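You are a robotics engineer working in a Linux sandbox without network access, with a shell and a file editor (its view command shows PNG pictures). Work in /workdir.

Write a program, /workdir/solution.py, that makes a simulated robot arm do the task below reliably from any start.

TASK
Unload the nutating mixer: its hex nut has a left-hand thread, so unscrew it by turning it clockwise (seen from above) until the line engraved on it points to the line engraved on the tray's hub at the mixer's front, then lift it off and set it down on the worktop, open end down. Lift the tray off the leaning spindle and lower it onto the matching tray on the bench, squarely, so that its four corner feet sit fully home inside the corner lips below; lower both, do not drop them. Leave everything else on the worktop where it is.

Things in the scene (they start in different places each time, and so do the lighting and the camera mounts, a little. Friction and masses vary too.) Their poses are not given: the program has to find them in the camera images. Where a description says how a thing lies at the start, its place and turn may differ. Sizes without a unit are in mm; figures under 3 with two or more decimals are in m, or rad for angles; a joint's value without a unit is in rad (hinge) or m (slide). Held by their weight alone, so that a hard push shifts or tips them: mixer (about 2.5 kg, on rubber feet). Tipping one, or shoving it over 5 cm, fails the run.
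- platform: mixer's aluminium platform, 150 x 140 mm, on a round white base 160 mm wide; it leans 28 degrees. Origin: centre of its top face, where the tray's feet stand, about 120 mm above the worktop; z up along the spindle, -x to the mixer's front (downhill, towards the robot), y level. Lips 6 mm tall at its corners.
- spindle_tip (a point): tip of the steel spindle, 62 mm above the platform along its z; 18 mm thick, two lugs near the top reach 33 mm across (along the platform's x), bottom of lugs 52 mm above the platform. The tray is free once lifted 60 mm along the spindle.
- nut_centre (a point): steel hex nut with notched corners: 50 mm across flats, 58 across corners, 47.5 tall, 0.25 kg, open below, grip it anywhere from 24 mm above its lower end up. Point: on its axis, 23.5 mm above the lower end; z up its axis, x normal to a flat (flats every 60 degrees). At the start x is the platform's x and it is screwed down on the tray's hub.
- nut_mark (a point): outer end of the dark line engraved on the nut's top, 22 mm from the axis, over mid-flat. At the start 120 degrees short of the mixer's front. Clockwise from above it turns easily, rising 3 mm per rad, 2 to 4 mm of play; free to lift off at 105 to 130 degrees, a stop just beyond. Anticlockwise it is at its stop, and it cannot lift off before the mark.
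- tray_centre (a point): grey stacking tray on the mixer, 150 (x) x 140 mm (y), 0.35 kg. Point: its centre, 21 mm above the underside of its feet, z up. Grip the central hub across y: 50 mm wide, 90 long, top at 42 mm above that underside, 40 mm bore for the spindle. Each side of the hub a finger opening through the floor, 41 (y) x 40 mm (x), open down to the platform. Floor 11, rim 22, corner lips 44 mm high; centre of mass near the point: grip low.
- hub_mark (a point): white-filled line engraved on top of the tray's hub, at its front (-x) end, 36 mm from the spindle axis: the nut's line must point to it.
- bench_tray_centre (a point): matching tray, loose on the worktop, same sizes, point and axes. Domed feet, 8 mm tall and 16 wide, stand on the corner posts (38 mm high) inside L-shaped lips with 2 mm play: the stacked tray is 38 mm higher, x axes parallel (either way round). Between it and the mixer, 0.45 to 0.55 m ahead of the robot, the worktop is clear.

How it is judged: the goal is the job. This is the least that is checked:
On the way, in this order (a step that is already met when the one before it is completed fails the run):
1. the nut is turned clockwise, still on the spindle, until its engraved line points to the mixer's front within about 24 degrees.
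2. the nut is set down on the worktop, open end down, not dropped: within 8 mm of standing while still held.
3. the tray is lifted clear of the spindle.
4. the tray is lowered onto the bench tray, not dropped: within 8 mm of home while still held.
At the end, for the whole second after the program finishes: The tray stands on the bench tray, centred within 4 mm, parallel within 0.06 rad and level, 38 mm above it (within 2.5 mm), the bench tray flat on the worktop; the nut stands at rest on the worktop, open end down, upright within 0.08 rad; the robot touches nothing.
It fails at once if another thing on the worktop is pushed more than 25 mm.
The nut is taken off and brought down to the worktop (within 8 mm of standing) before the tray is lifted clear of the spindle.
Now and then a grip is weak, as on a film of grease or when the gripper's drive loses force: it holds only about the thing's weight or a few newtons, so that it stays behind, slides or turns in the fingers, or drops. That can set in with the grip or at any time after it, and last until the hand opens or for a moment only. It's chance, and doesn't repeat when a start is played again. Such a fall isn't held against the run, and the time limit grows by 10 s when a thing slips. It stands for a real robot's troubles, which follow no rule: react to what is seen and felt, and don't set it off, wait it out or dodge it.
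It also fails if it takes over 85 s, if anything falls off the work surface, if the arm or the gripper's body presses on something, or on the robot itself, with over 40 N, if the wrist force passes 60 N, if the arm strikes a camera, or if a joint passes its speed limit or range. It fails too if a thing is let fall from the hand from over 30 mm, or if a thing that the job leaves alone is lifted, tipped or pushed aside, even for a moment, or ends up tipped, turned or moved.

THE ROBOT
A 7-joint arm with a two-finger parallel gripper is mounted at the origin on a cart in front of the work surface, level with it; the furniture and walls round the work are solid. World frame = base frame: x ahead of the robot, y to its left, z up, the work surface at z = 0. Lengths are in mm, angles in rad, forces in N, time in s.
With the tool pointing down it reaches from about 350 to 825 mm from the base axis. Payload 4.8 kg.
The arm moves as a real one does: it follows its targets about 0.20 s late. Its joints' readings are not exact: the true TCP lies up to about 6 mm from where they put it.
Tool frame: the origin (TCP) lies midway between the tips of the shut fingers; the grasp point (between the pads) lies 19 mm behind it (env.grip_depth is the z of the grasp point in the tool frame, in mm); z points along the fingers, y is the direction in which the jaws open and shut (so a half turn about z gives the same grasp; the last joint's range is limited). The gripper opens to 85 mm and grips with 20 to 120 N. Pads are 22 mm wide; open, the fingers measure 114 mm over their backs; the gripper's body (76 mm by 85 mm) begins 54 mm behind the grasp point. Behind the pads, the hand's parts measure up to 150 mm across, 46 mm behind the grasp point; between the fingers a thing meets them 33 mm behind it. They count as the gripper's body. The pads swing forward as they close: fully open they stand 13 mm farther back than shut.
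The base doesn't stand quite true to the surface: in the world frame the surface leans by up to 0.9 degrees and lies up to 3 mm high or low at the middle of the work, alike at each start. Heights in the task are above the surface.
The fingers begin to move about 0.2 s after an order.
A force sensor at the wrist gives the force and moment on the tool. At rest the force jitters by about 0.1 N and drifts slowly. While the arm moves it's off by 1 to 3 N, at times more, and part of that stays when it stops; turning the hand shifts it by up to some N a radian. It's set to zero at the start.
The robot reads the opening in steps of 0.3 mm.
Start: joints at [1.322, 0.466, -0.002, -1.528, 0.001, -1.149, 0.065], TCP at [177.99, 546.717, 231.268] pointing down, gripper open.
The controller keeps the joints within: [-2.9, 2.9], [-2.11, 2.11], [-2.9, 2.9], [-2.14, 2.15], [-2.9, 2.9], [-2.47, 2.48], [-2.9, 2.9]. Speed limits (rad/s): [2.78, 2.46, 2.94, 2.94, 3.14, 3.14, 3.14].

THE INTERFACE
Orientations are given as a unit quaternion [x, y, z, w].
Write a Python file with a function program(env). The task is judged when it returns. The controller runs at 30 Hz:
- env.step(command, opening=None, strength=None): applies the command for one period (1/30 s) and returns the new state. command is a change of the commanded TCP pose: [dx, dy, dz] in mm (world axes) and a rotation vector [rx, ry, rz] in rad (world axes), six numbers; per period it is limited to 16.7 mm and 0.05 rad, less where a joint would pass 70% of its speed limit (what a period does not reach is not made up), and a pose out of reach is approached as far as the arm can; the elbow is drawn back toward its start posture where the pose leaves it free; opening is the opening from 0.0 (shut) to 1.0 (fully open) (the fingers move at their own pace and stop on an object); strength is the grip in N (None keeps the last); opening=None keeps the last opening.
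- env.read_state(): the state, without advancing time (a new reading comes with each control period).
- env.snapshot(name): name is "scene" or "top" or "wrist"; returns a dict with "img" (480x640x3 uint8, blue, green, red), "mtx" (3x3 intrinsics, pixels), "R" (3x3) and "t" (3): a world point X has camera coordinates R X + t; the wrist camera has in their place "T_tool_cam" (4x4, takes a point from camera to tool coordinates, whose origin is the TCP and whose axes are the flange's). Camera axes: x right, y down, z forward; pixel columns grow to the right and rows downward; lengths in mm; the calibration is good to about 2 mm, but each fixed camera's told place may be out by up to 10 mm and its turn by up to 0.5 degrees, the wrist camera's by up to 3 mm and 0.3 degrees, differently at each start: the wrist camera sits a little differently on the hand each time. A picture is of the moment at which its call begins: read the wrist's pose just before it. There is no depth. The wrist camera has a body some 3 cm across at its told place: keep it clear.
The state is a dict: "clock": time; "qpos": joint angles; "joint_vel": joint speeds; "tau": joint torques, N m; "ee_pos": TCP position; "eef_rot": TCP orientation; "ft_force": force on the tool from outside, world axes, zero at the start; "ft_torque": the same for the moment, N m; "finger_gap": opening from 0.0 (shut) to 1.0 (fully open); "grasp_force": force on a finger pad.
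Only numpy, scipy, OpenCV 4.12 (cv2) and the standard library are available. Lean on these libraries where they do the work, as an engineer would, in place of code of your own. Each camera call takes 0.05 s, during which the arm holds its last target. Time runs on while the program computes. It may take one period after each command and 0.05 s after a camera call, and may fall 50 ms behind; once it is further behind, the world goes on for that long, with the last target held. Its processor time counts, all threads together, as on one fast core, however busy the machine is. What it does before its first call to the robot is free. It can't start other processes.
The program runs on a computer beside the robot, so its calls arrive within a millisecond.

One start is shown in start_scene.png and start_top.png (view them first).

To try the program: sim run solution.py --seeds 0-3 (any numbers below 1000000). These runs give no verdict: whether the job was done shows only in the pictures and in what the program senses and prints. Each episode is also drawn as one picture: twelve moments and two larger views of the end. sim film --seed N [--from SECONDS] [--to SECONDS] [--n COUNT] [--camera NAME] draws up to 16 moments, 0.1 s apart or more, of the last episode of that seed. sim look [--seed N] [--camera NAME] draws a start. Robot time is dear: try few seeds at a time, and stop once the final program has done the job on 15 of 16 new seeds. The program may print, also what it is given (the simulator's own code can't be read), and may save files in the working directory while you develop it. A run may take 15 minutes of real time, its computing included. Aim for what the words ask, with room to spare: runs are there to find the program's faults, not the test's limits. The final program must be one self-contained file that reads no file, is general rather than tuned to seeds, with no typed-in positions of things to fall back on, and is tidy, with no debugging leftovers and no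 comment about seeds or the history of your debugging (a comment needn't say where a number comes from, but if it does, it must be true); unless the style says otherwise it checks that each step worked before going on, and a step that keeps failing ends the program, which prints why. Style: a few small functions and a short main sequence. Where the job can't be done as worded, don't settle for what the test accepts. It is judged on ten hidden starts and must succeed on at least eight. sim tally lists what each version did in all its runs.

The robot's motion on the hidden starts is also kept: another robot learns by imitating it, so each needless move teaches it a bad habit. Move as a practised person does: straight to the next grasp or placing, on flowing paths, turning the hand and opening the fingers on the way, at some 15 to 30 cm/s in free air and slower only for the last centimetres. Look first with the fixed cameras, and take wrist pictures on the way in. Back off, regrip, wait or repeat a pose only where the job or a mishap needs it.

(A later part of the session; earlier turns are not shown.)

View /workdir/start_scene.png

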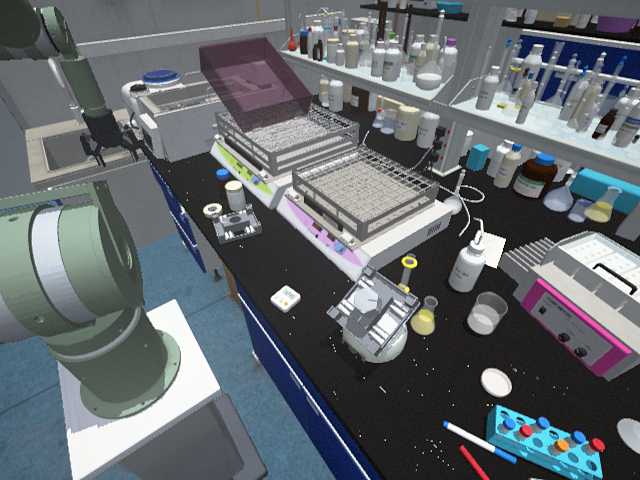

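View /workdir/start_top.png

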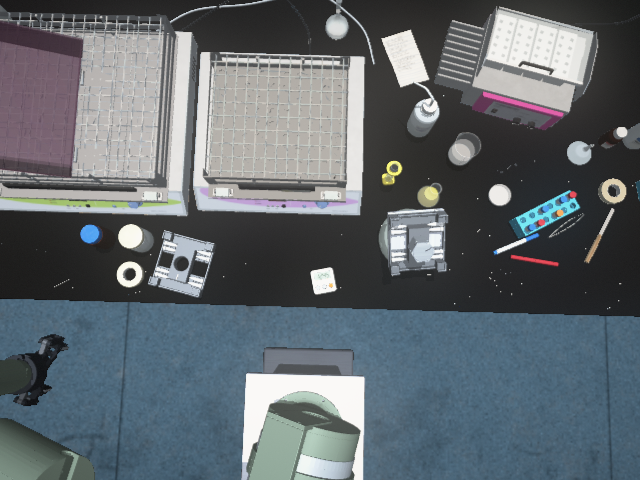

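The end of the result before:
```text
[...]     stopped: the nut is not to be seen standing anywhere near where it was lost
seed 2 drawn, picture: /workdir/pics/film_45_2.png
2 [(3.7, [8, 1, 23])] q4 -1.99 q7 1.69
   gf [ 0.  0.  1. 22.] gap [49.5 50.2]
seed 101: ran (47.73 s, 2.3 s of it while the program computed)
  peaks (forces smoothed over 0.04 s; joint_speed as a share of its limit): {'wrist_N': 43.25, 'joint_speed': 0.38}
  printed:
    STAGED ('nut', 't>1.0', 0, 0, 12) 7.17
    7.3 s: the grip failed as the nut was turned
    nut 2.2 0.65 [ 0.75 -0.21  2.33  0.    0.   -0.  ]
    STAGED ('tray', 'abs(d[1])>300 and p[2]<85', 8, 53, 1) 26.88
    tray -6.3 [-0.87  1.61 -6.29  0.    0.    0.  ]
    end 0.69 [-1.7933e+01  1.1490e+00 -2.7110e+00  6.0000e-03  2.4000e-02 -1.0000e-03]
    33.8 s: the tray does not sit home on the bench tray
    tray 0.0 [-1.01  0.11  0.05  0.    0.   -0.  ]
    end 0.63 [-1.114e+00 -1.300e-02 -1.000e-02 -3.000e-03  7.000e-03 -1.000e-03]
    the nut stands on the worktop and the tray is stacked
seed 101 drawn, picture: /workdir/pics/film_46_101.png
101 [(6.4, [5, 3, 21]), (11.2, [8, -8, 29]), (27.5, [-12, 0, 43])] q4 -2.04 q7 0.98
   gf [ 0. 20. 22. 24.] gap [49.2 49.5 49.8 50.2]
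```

```bash
cd /workdir && python3 an.py 101 fs 26 33 4 | sed 's/M \[[^]]*\]//' | cut -c1-125; sim film --seed 2 --from 6.8 --to 10.6 --n 16 --camera wrist
```

View /workdir/a.png

```text
16 26.21 TRAY 0.51 170 [463.6 112.4 128.7  -4.   -3.5  -0.1] d [ 0.1  0.   0.   0.1  0.  -0. ]
16 26.21 TRAY 0.51 170 [463.6 112.4 128.7  -4.   -3.5  -0.1] d [ 0.1  0.   0.   0.1  0.  -0. ]
16 26.21 TRAY 0.72 132 [510.4 195.4  -6.5  -5.3   1.   -0.1] d [-0.5  2.   0.1 -0.1  0.1 -0. ]
17 26.69 TRAY 0.52 175 [478.4 192.2  88.5  -5.    0.5  -0.1] d [-0.  -0.1 -0.  -0.   0.  -0. ]
17 26.69 TRAY 0.52 175 [478.4 192.2  88.5  -5.    0.5  -0.1] d [-0.  -0.1 -0.  -0.   0.  -0. ]
17 26.69 TRAY 0.6 215 [510.6 195.2  -6.4  -5.2   0.9  -0.1] d [ 0.2 -0.3  0.1  0.  -0.   0.1]
17 26.69 TRAY 0.61 217 [510.6 195.2  -6.3  -5.2   1.   -0.1] d [ 0.2 -0.3  0.1  0.   0.   0.1]
18 27.18 TRAY 0.17 58 [495.1 199.5  60.7  -4.8   0.8   0.3] d [ 1.4  1.5 -0.7  0.4 -0.3  0.5]
18 27.18 TRAY 0.62 287 [489.8 199.6  29.9  -5.3   1.3  -0. ] d [-1.3  1.4 -1.6  0.1  0.2  0.1]
18 27.18 TRAY 0.47 263 [510.6 195.   -6.2  -5.2   0.9  -0.2] d [ 0.  -0.1  0.2 -0.1 -0.2  0. ]
19 27.66 TRAY 0.2 90 [507.5 197.6  26.2  -5.4   1.8   0.4] d [ 0.8 -0.   5.2  0.4  0.9 -0.1]
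19 27.66 TRAY 0.25 108 [505.1 197.8  28.2  -5.4  -7.6   0.3] d [ 3.8 -0.3  2.8  0.3  0.7 -0.1]
19 27.66 TRAY 0.37 284 [510.6 195.   -6.1  -5.2   0.9  -0.2] d [-0.  0.  0.  0.  0.  0.]
20 27.88 TRAY 0.22 100 [506.6 196.7  27.3  -5.2   1.7  -0.1] d [0.7 1.1 2.2 0.2 0.4 0. ]
20 27.88 TRAY 0.28 120 [497.4 194.5  23.4  -5.   -7.1  -0.3] d [-2.9 -1.6 -4.3 -0.   0.8  0.2]
20 27.88 TRAY 0.25 200 [510.6 194.9  -6.4  -5.3   1.2   0.2] d [ 0.1 -0.1 -0.3  0.5  0.3 -0.1]
26.07 [454.  80. 149.] err [ 2.  -4.   4.5] trim [-0.1 -0.6 -1. ] give [-0. -0.  0.] F [-0.4 -1.4 -5.9]  gap 49.5 gf 21  [-0.
26.21 [459. 112. 137.] err [ 2.3 -3.9  4.5] trim [-0.1 -0.6 -1. ] give [-0. -0.  0.] F [-0.4  0.  -5.4]  gap 49.5 gf 21  [ 0.
26.39 [465. 151. 120.] err [3.6 3.2 0.5] trim [-0.2 -0.8 -1. ] give [-0. -0.  0.] F [ 0.  -0.5 -4.9]  gap 49.5 gf 21  [ 0.03 
26.52 [469. 174. 110.] err [ 2.6 -4.6  3.2] trim [-0.2 -0.8 -1. ] give [-0. -0.  0.] F [ 0.7  0.4 -3.9]  gap 49.5 gf 21  [ 0.
26.66 [474. 191. 100.] err [ 3.1 -4.6  1.9] trim [-0.2 -0.8 -1. ] give [-0. -0.  0.] F [ 0.7  1.7 -5.7]  gap 49.5 gf 22  [ 0.
26.84 [476. 195.  85.] err [-0.2 -1.8 -3.7] trim [-0.3 -0.7 -1. ] give [-0. -0.  0.] F [-1.1 -0.3 -5. ]  gap 49.5 gf 21  [ 0.
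26.98 [480. 198.  79.] err [-2.   1.1 -1.2] trim [-0.2 -0.7 -0.9] give [-0. -0.  0.] F [-0.9 -0.5 -3.7]  gap 49.5 gf 22  [ 0.
27.11 [487. 199.  73.] err [-1.   2.3  1.1] trim [-0.2 -0.7 -0.9] give [-0. -0.  0.] F [-0.3  0.8 -0.3]  gap 52.5 gf 0  [ 0.0
27.29 [495. 197.  64.] err [ 1.7  0.1 -1.8] trim [-0.2 -0.8 -0.9] give [-0. -0.  0.] F [-0.   0.9 -0.5]  gap 52.8 gf 1  [ 0.0
27.43 [498. 196.  61.] err [ 0.4 -0.1 -1. ] trim [-0.2 -0.8 -0.8] give [-0. -0.  0.] F [-13.4   1.   40.5]  gap 49.2 gf 23  [
27.56 [504. 196.  60.] err [1.3 0.5 1.6] trim [-0.3 -0.8 -0.8] give [-0. -0.  0.] F [ 4.8 -0.2  0.3]  gap 49.2 gf 22  [ 0.08 
27.74 [506. 195.  62.] err [ 1.1 -0.1  1.1] trim [-0.4 -0.8 -1. ] give [-0. -0.  0.] F [-1.2 -0.6 -3.6]  gap 49.2 gf 21  [ 0.
27.88 [506. 194.  65.] err [-0.9 -0.6 -2.5] trim [-0.4 -0.8 -0.9] give [-0. -0.  0.] F [-0.1 -0.3 -5.3]  gap 49.2 gf 22  [ 0.
28.06 [509. 194.  74.] err [-0.1 -0.3  0.1] trim [-0.4 -0.8 -0.9] give [-0. -0.  0.] F [-0.3 -0.1  0.3]  gap 49.2 gf 22 S [ 0
28.19 [511. 194.  81.] err [0.5 0.2 0.5] trim [-0.4 -0.8 -0.9] give [-0. -0.  0.] F [-0.6  0.5  0.5]  gap 49.2 gf 22 S [ 0.08
28.32 [512. 194.  83.] err [0.7 0.4 0.2] trim [-0.5 -0.8 -0.9] give [-0. -0.  0.] F [ 0.1 -0.1  0.2]  gap 49.2 gf 22 S [ 0.08
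28.46 [512. 194.  83.] err [0.6 0.4 1.6] trim [-0.6 -0.9 -0.9] give [-0. -0.  0.] F [-0.1  0.   0.4]  gap 49.2 gf 22 S [ 0.08
28.59 [512. 194.  82.] err [0.5 0.3 2.8] trim [-0.7 -1.  -0.9] give [-0. -0.  0.] F [0.2 0.  0.1]  gap 49.2 gf 22 S [ 0.08 -1
28.73 [511. 194.  80.] err [-0.6 -0.2  1.9] trim [-0.8 -1.  -0.9] give [-0. -0.  0.] F [-0.1 -0.3  0.2]  gap 49.2 gf 22 S [ 0
28.86 [511. 194.  77.] err [-0.6 -0.1  0.4] trim [-0.7 -0.9 -0.9] give [-0. -0.  0.] F [-0.7 -0.1  0. ]  gap 49.2 gf 22 S [ 0
28.99 [511. 194.  75.] err [-0.1  0.1 -0.1] trim [-0.6 -0.9 -0.9] give [-0. -0.  0.] F [-0.6 -0.2  0.3]  gap 49.2 gf 22 S [ 0
29.12 [512. 194.  75.] err [0.6 0.4 0.2] trim [-0.6 -1.  -0.9] give [-0. -0.  0.] F [-0.9  0.2  0.7]  gap 49.2 gf 22 S [ 0.08
29.26 [512. 194.  75.] err [1.2 0.6 0.4] trim [-0.8 -1.1 -0.9] give [-0. -0.  0.] F [-0.8 -0.2  0.5]  gap 49.2 gf 22 S [ 0.08
29.39 [513. 194.  75.] err [1.6 0.7 0.6] trim [-1.  -1.2 -0.9] give [-0. -0.  0.] F [-1.1 -0.5  0.6]  gap 49.2 gf 22 S [ 0.08
29.52 [512. 194.  74.] err [0.9 0.3 0.5] trim [-1.3 -1.3 -0.9] give [-0. -0.  0.] F [-0.6 -0.1  0.6]  gap 49.2 gf 22 S [ 0.08
29.66 [511. 193.  74.] err [-0.4 -0.9  0.2] trim [-1.4 -1.3 -0.9] give [-0. -0.  0.] F [-0.4  0.4  0.1]  gap 49.2 gf 22 S [ 0
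29.79 [511. 193.  73.] err [-0.5 -1.1  0.4] trim [-1.3 -1.1 -0.9] give [-0. -0.  0.] F [-0.6  0.7  0.3]  gap 49.2 gf 22 S [ 0
29.93 [511. 193.  73.] err [-0.6 -1.1  0.2] trim [-1.2 -0.9 -0.9] give [-0. -0.  0.] F [-0.3  0.2  0.5]  gap 49.2 gf 22 S [ 0
30.06 [510. 193.  72.] err [-0.7 -1.1 -0.3] trim [-1.1 -0.6 -0.9] give [-0. -0.  0.] F [-0.1  0.1  0.4]  gap 49.2 gf 22 S [ 0
30.19 [510. 193.  72.] err [-0.7 -1.1 -0.4] trim [-0.9 -0.4 -0.9] give [-0. -0.  0.] F [-0.1  0.1  0.6]  gap 49.2 gf 22 S [ 0
30.32 [511. 193.  71.] err [-0.5 -1.  -0.3] trim [-0.8 -0.2 -0.9] give [-0. -0.  0.] F [-0.6  0.1  0.2]  gap 49.2 gf 22 S [ 0
30.46 [511. 193.  71.] err [-0.3 -0.9 -0.1] trim [-0.7 -0.  -0.9] give [-0. -0.  0.] F [-0.4  0.5  0.2]  gap 49.2 gf 22 S [ 0
30.59 [511. 193.  71.] err [-0.2 -0.9 -0.1] trim [-0.6  0.2 -0.9] give [-0. -0.  0.] F [-0.2  0.4  0.7]  gap 49.2 gf 22 S [ 0
30.73 [511. 193.  71.] err [-0.1 -0.9 -0.2] trim [-0.6  0.3 -0.9] give [-0. -0.  0.] F [-0.3  0.6  0.5]  gap 49.2 gf 22 S [ 0
30.86 [511. 193.  70.] err [-0.1 -0.8 -0.2] trim [-0.6  0.5 -0.9] give [-0. -0.  0.] F [-0.2  0.3  0.3]  gap 49.2 gf 22 S [ 0
30.99 [511. 193.  70.] err [-0.2 -0.3 -0.2] trim [-0.6  0.6 -0.9] give [-0. -0.  0.] F [-0.1  0.1  0.4]  gap 49.2 gf 22 S [ 0
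31.12 [511. 194.  70.] err [-0.2 -0.2 -0.2] trim [-0.5  0.7 -0.9] give [-0. -0.  0.] F [-0.2  0.2  0.9]  gap 49.2 gf 22 S [ 0
31.26 [511. 194.  69.] err [-0.1 -0.1 -0.1] trim [-0.5  0.7 -0.9] give [-0. -0.  0.] F [-0.5  0.2  0.5]  gap 49.2 gf 22 S [ 0
31.39 [511. 194.  69.] err [-0.1  0.3 -0.2] trim [-0.5  0.7 -0.9] give [-0. -0.  0.] F [-0.7  0.4  0.9]  gap 49.2 gf 22 S [ 0
31.52 [511. 194.  69.] err [-0.1  0.7 -0.2] trim [-0.5  0.6 -0.9] give [-0. -0.  0.] F [-0.7  0.1  1.6]  gap 49.2 gf 22 S [ 0
31.66 [511. 194.  68.] err [-0.   0.7 -0.2] trim [-0.5  0.5 -0.9] give [-0. -0.  0.] F [-0.8  0.2  2. ]  gap 49.2 gf 22 S [ 0
31.79 [511. 195.  68.] err [ 0.1  0.8 -0.1] trim [-0.5  0.4 -0.9] give [-0. -0.  0.] F [-1.  -0.4  2.2]  gap 49.2 gf 22 S [ 0
31.93 [511. 195.  68.] err [ 0.2  0.8 -0.1] trim [-0.5  0.2 -0.9] give [-0. -0.  0.] F [-1.  -0.1  2.7]  gap 49.2 gf 22 S [ 0
32.06 [511. 194.  67.] err [-0.1  0.7 -0.2] trim [-0.5  0.  -0.9] give [-0. -0.  0.] F [-1.1  0.6  2.9]  gap 49.2 gf 22 S [ 0
32.19 [510. 194.  67.] err [-0.8  0.6 -0.5] trim [-0.4 -0.1 -0.9] give [-0. -0.  0.] F [-1.3 -0.1  2.6]  gap 49.2 gf 22 S [ 0
32.33 [510. 195.  66.] err [-0.9  1.2 -0.5] trim [-0.3 -0.2 -0.9] give [-0. -0.  0.] F [-1.7 -0.1  2.4]  gap 49.2 gf 22 S [ 0
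32.46 [510. 195.  66.] err [-0.9  1.5 -0.5] trim [-0.1 -0.5 -0.9] give [-0. -0.  0.] F [-2.  -0.5  3.1]  gap 49.2 gf 22 S [ 0
32.59 [510. 195.  66.] err [-0.8  1.5 -0.5] trim [ 0.1 -0.8 -0.9] give [-0. -0.  0.] F [-2.  -0.2  3.3]  gap 49.2 gf 22 S [ 0
32.73 [510. 195.  65.] err [-0.7  1.6 -0.5] trim [ 0.3 -1.1 -0.9] give [-0. -0.  0.] F [-2.4 -0.1  5.7]  gap 49.2 gf 22 S [ 0
32.86 [511. 195.  65.] err [-0.5  1.1 -0.3] trim [ 0.4 -1.4 -0.8] give [0. 0. 0.] F [-2.4  1.8  6.3]  gap 49.2 gf 22  [ 0.08 
32.99 [511. 194.  65.] err [-0.   0.1 -0.5] trim [ 0.5 -1.5 -0.8] give [0. 0. 0.] F [-0.2 -0.2  3.8]  gap 57.2 gf 0  [ 0.08 -
picture: /workdir/pics/part_1_2.png
```

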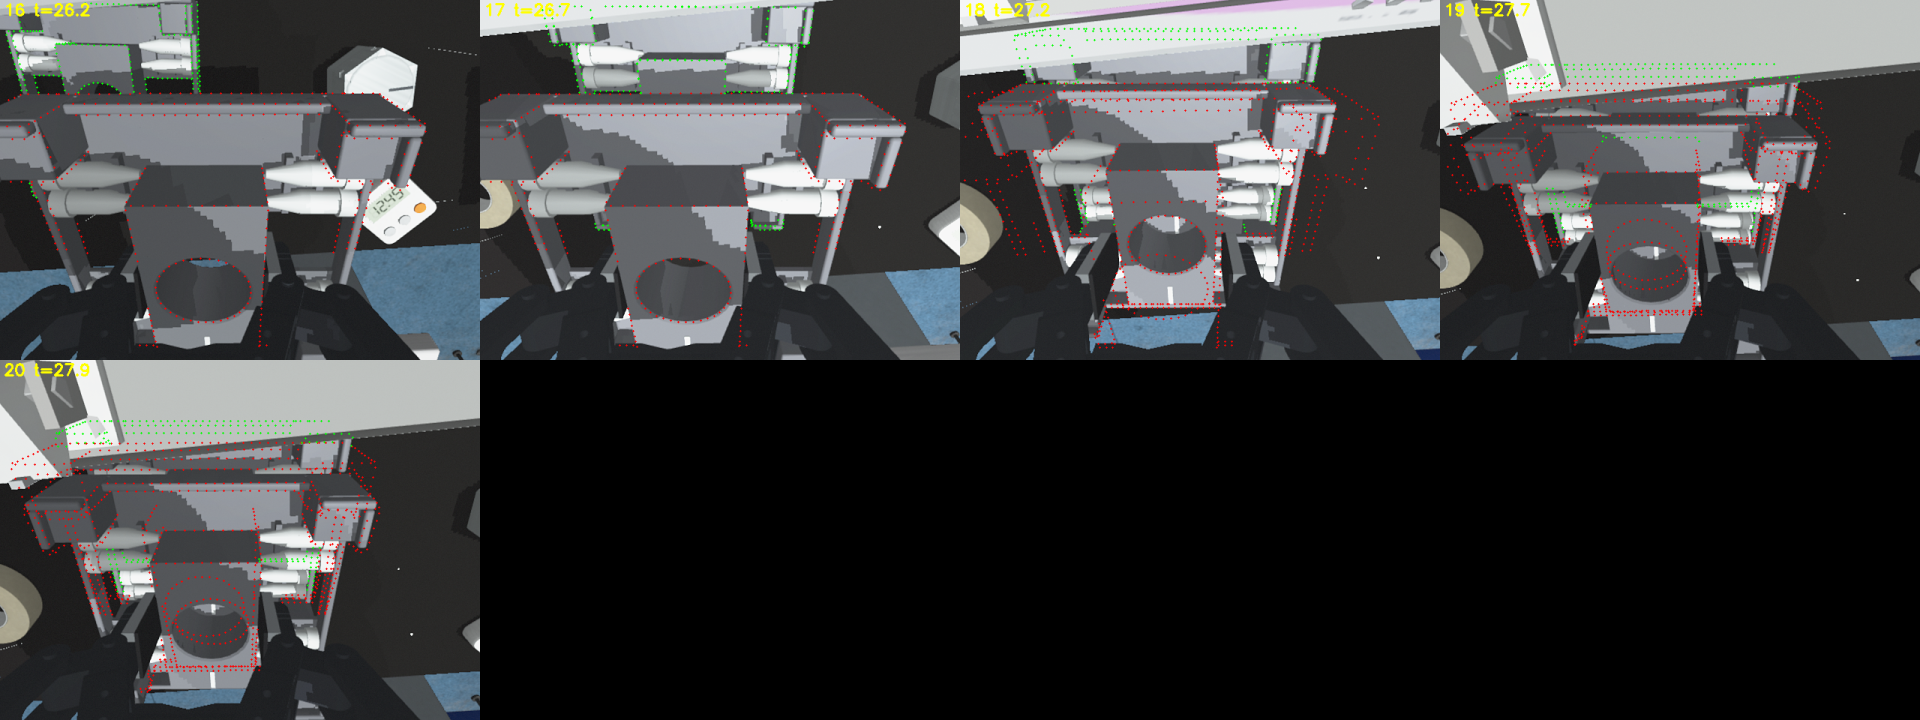

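View /workdir/pics/part_1_2.png

```bash
cd /workdir && python3 an.py 2 fs 6.6 9.6 3 | sed 's/M \[[^]]*\]//' | cut -c1-125
```

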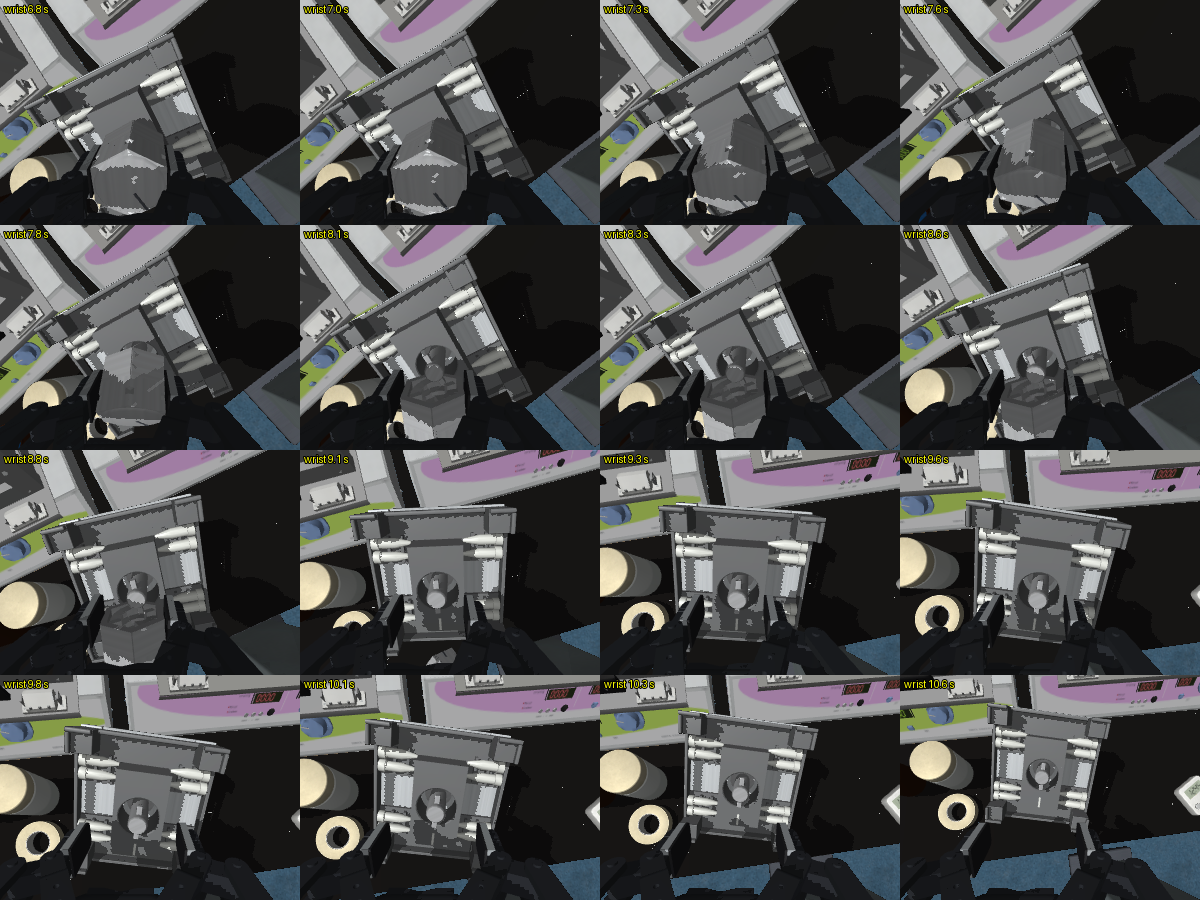

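```text
4 6.79 NUT 0.43 64 [448.4 303.7 155.7 -41.6 -25.   11.8] d [-2.2  2.4 -1.7  0.1  0.1 -0.1]
4 6.79 NUT 0.63 97 [448.3 303.4 155.4 -40.9 -27.5  11.5] d [-0.3  0.4 -0.8 -0.4  0.2  0.8]
5 7.47 NUT 0.31 44 [448.3 308.  163.5 -46.2 -26.6  13.4] d [ 2.  -0.9 -2.8 -0.3 -0.  -0.8]
5 7.47 NUT 0.55 82 [450.8 305.2 164.4 -51.4 -43.4  16.2] d [-0.1 -0.7  0.7 -1.3 -0.8 -1.1]
6.69 [446. 303. 163.] err [-0.9 -0.3 -1.4] trim [-0.8  2.3 -0.5] give [1.5 0.1 1.4] F [-0.6  0.1 -3.7]  gap 50.2 gf 1 S [-0.7
6.79 [446. 304. 164.] err [-0.6 -0.3 -1.5] trim [-0.8  2.3 -0.5] give [1.5 0.1 1.4] F [-0.1  0.7 -2.4]  gap 50.2 gf 1 S [-0.7
6.94 [445. 303. 164.] err [-0.6 -0.4 -1.8] trim [-0.8  2.3 -0.5] give [1.5 0.1 1.4] F [ 0.5  1.5 -0. ]  gap 50.2 gf 1 S [-0.7
7.04 [445. 304. 164.] err [-0.7 -0.4 -1.7] trim [-0.8  2.3 -0.5] give [1.5 0.1 1.4] F [ 0.5  1.  -1.5]  gap 50.2 gf 1 S [-0.7
7.14 [445. 304. 165.] err [-0.7 -0.  -1.1] trim [-0.8  2.3 -0.5] give [1.5 0.1 1.4] F [-0.2 -0.  -1.9]  gap 50.2 gf 1 S [-0.7
7.24 [444. 306. 166.] err [-1.   2.  -0.6] trim [-0.8  2.3 -0.5] give [1.5 0.1 1.4] F [-1.4 -1.1 -1.7]  gap 50.2 gf 1 S [-0.7
7.34 [444. 308. 170.] err [-0.5  3.5  0.5] trim [-0.8  2.2 -0.5] give [1.5 0.1 1.4] F [-2.   0.1 -3.3]  gap 50.2 gf 1 S [-0.7
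7.44 [444. 309. 174.] err [0.7 4.  1.9] trim [-0.8  2.2 -0.5] give [1.5 0.1 1.3] F [-1.8 -1.1 -3.6]  gap 50.2 gf 2 S [-0.77 -
7.59 [443. 311. 178.] err [1.  5.6 4. ] trim [-0.8  2.1 -0.5] give [-0.1 -0.  -0.1] F [-1.1 -0.  -1.5]  gap 50.2 gf 1 S [-0.7
7.69 [441. 312. 178.] err [1.1 6.4 1.1] trim [-0.8  1.9 -0.5] give [-0.1 -0.  -0.1] F [-1.9  0.2  0.1]  gap 50.2 gf 1 S [-0.7
7.79 [439. 310. 174.] err [-3.2  5.3  1.9] trim [-0.8  1.7 -0.5] give [-0.1 -0.  -0.1] F [-4.3  2.  -2.7]  gap 50.2 gf 2 S [-
7.89 [440. 309. 172.] err [-2.6  3.8 -0. ] trim [-0.7  1.6 -0.5] give [-0.1  0.  -0.1] F [-1.2  0.2 -0.4]  gap 50.2 gf 0 S [-
7.99 [441. 307. 171.] err [-1.7  2.3 -0.7] trim [-0.7  1.5 -0.5] give [-0.1  0.  -0.1] F [-2.1  0.4  0.3]  gap 50.2 gf 1 S [-
8.09 [442. 307. 171.] err [-1.   1.8 -0.5] trim [-0.6  1.4 -0.5] give [-0.1  0.  -0.1] F [-2.   1.   0.2]  gap 50.2 gf 1 S [-
8.19 [442. 307. 172.] err [-0.6  1.8 -0.2] trim [-0.6  1.4 -0.5] give [-0.1  0.  -0.1] F [-1.4  0.8 -0.7]  gap 50.2 gf 1 S [-
8.29 [443. 307. 172.] err [-0.3  1.9  0.1] trim [-0.6  1.3 -0.5] give [-0.1  0.  -0.1] F [-2.   1.3  0.9]  gap 50.2 gf 1 S [-
8.39 [443. 307. 171.] err [-0.2  2.   0.3] trim [-0.6  1.3 -0.5] give [-0.2  0.  -0.1] F [-1.1  1.1  2.7]  gap 50.2 gf 2 S [-
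8.49 [443. 307. 170.] err [-0.4  1.9  0.3] trim [-0.6  1.3 -0.5] give [-0.2  0.  -0. ] F [-1.1  0.7  3.7]  gap 50.2 gf 2 S [-
8.59 [443. 307. 170.] err [-0.3  2.   0.4] trim [-0.6  1.3 -0.5] give [-0.2  0.1  0.1] F [-1.4  1.5  2.4]  gap 50.2 gf 2 S [-
8.69 [443. 307. 170.] err [-0.3  2.   0.5] trim [-0.6  1.3 -0.5] give [-0.2  0.1  0.1] F [-1.9  1.5  2.8]  gap 50.2 gf 2 S [-
8.79 [443. 307. 170.] err [-0.3  2.1  0.5] trim [-0.6  1.3 -0.5] give [-0.3  0.1  0.2] F [-1.7  1.5  3.9]  gap 50.2 gf 2 S [-
8.89 [443. 307. 170.] err [-0.4  2.1  0.5] trim [-0.6  1.3 -0.5] give [-0.3  0.2  0.3] F [-1.7  1.6  1.4]  gap 50.2 gf 1 S [-
8.99 [443. 307. 170.] err [-0.4  1.9  0.4] trim [-0.6  1.3 -0.5] give [-0.3  0.2  0.3] F [-1.3  0.3  0.2]  gap 50.2 gf 0 S [-
9.09 [443. 307. 170.] err [-0.4  1.7  0.3] trim [-0.6  1.3 -0.5] give [-0.3  0.2  0.3] F [-0.8 -0.1 -0.3]  gap 50.2 gf 0 S [-
9.19 [443. 307. 169.] err [-0.3  1.8  0.3] trim [-0.6  1.3 -0.5] give [-0.3  0.2  0.3] F [-0.2  0.2 -0.8]  gap 50.2 gf 0 S [-
9.29 [443. 307. 169.] err [-0.3  1.9  0.3] trim [-0.6  1.3 -0.5] give [-0.3  0.2  0.3] F [-0.2  0.  -0.4]  gap 50.2 gf 0 S [-
9.39 [443. 308. 169.] err [-0.3  2.1  0.4] trim [-0.6  1.3 -0.5] give [-0.3  0.2  0.3] F [-0.5  0.1  0. ]  gap 50.2 gf 0 S [-
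9.49 [443. 308. 169.] err [-0.3  2.2  0.6] trim [-0.6  1.2 -0.5] give [0. 0. 0.] F [-0.6 -0.  -0.3]  gap 50.2 gf 0  [-0.56 -1
9.59 [443. 308. 169.] err [-0.4  2.2  0.8] trim [-0.6  1.  -0.6] give [0. 0. 0.] F [-0.9 -0.3 -0.4]  gap 50.2 gf 0  [-0.56 -1
```

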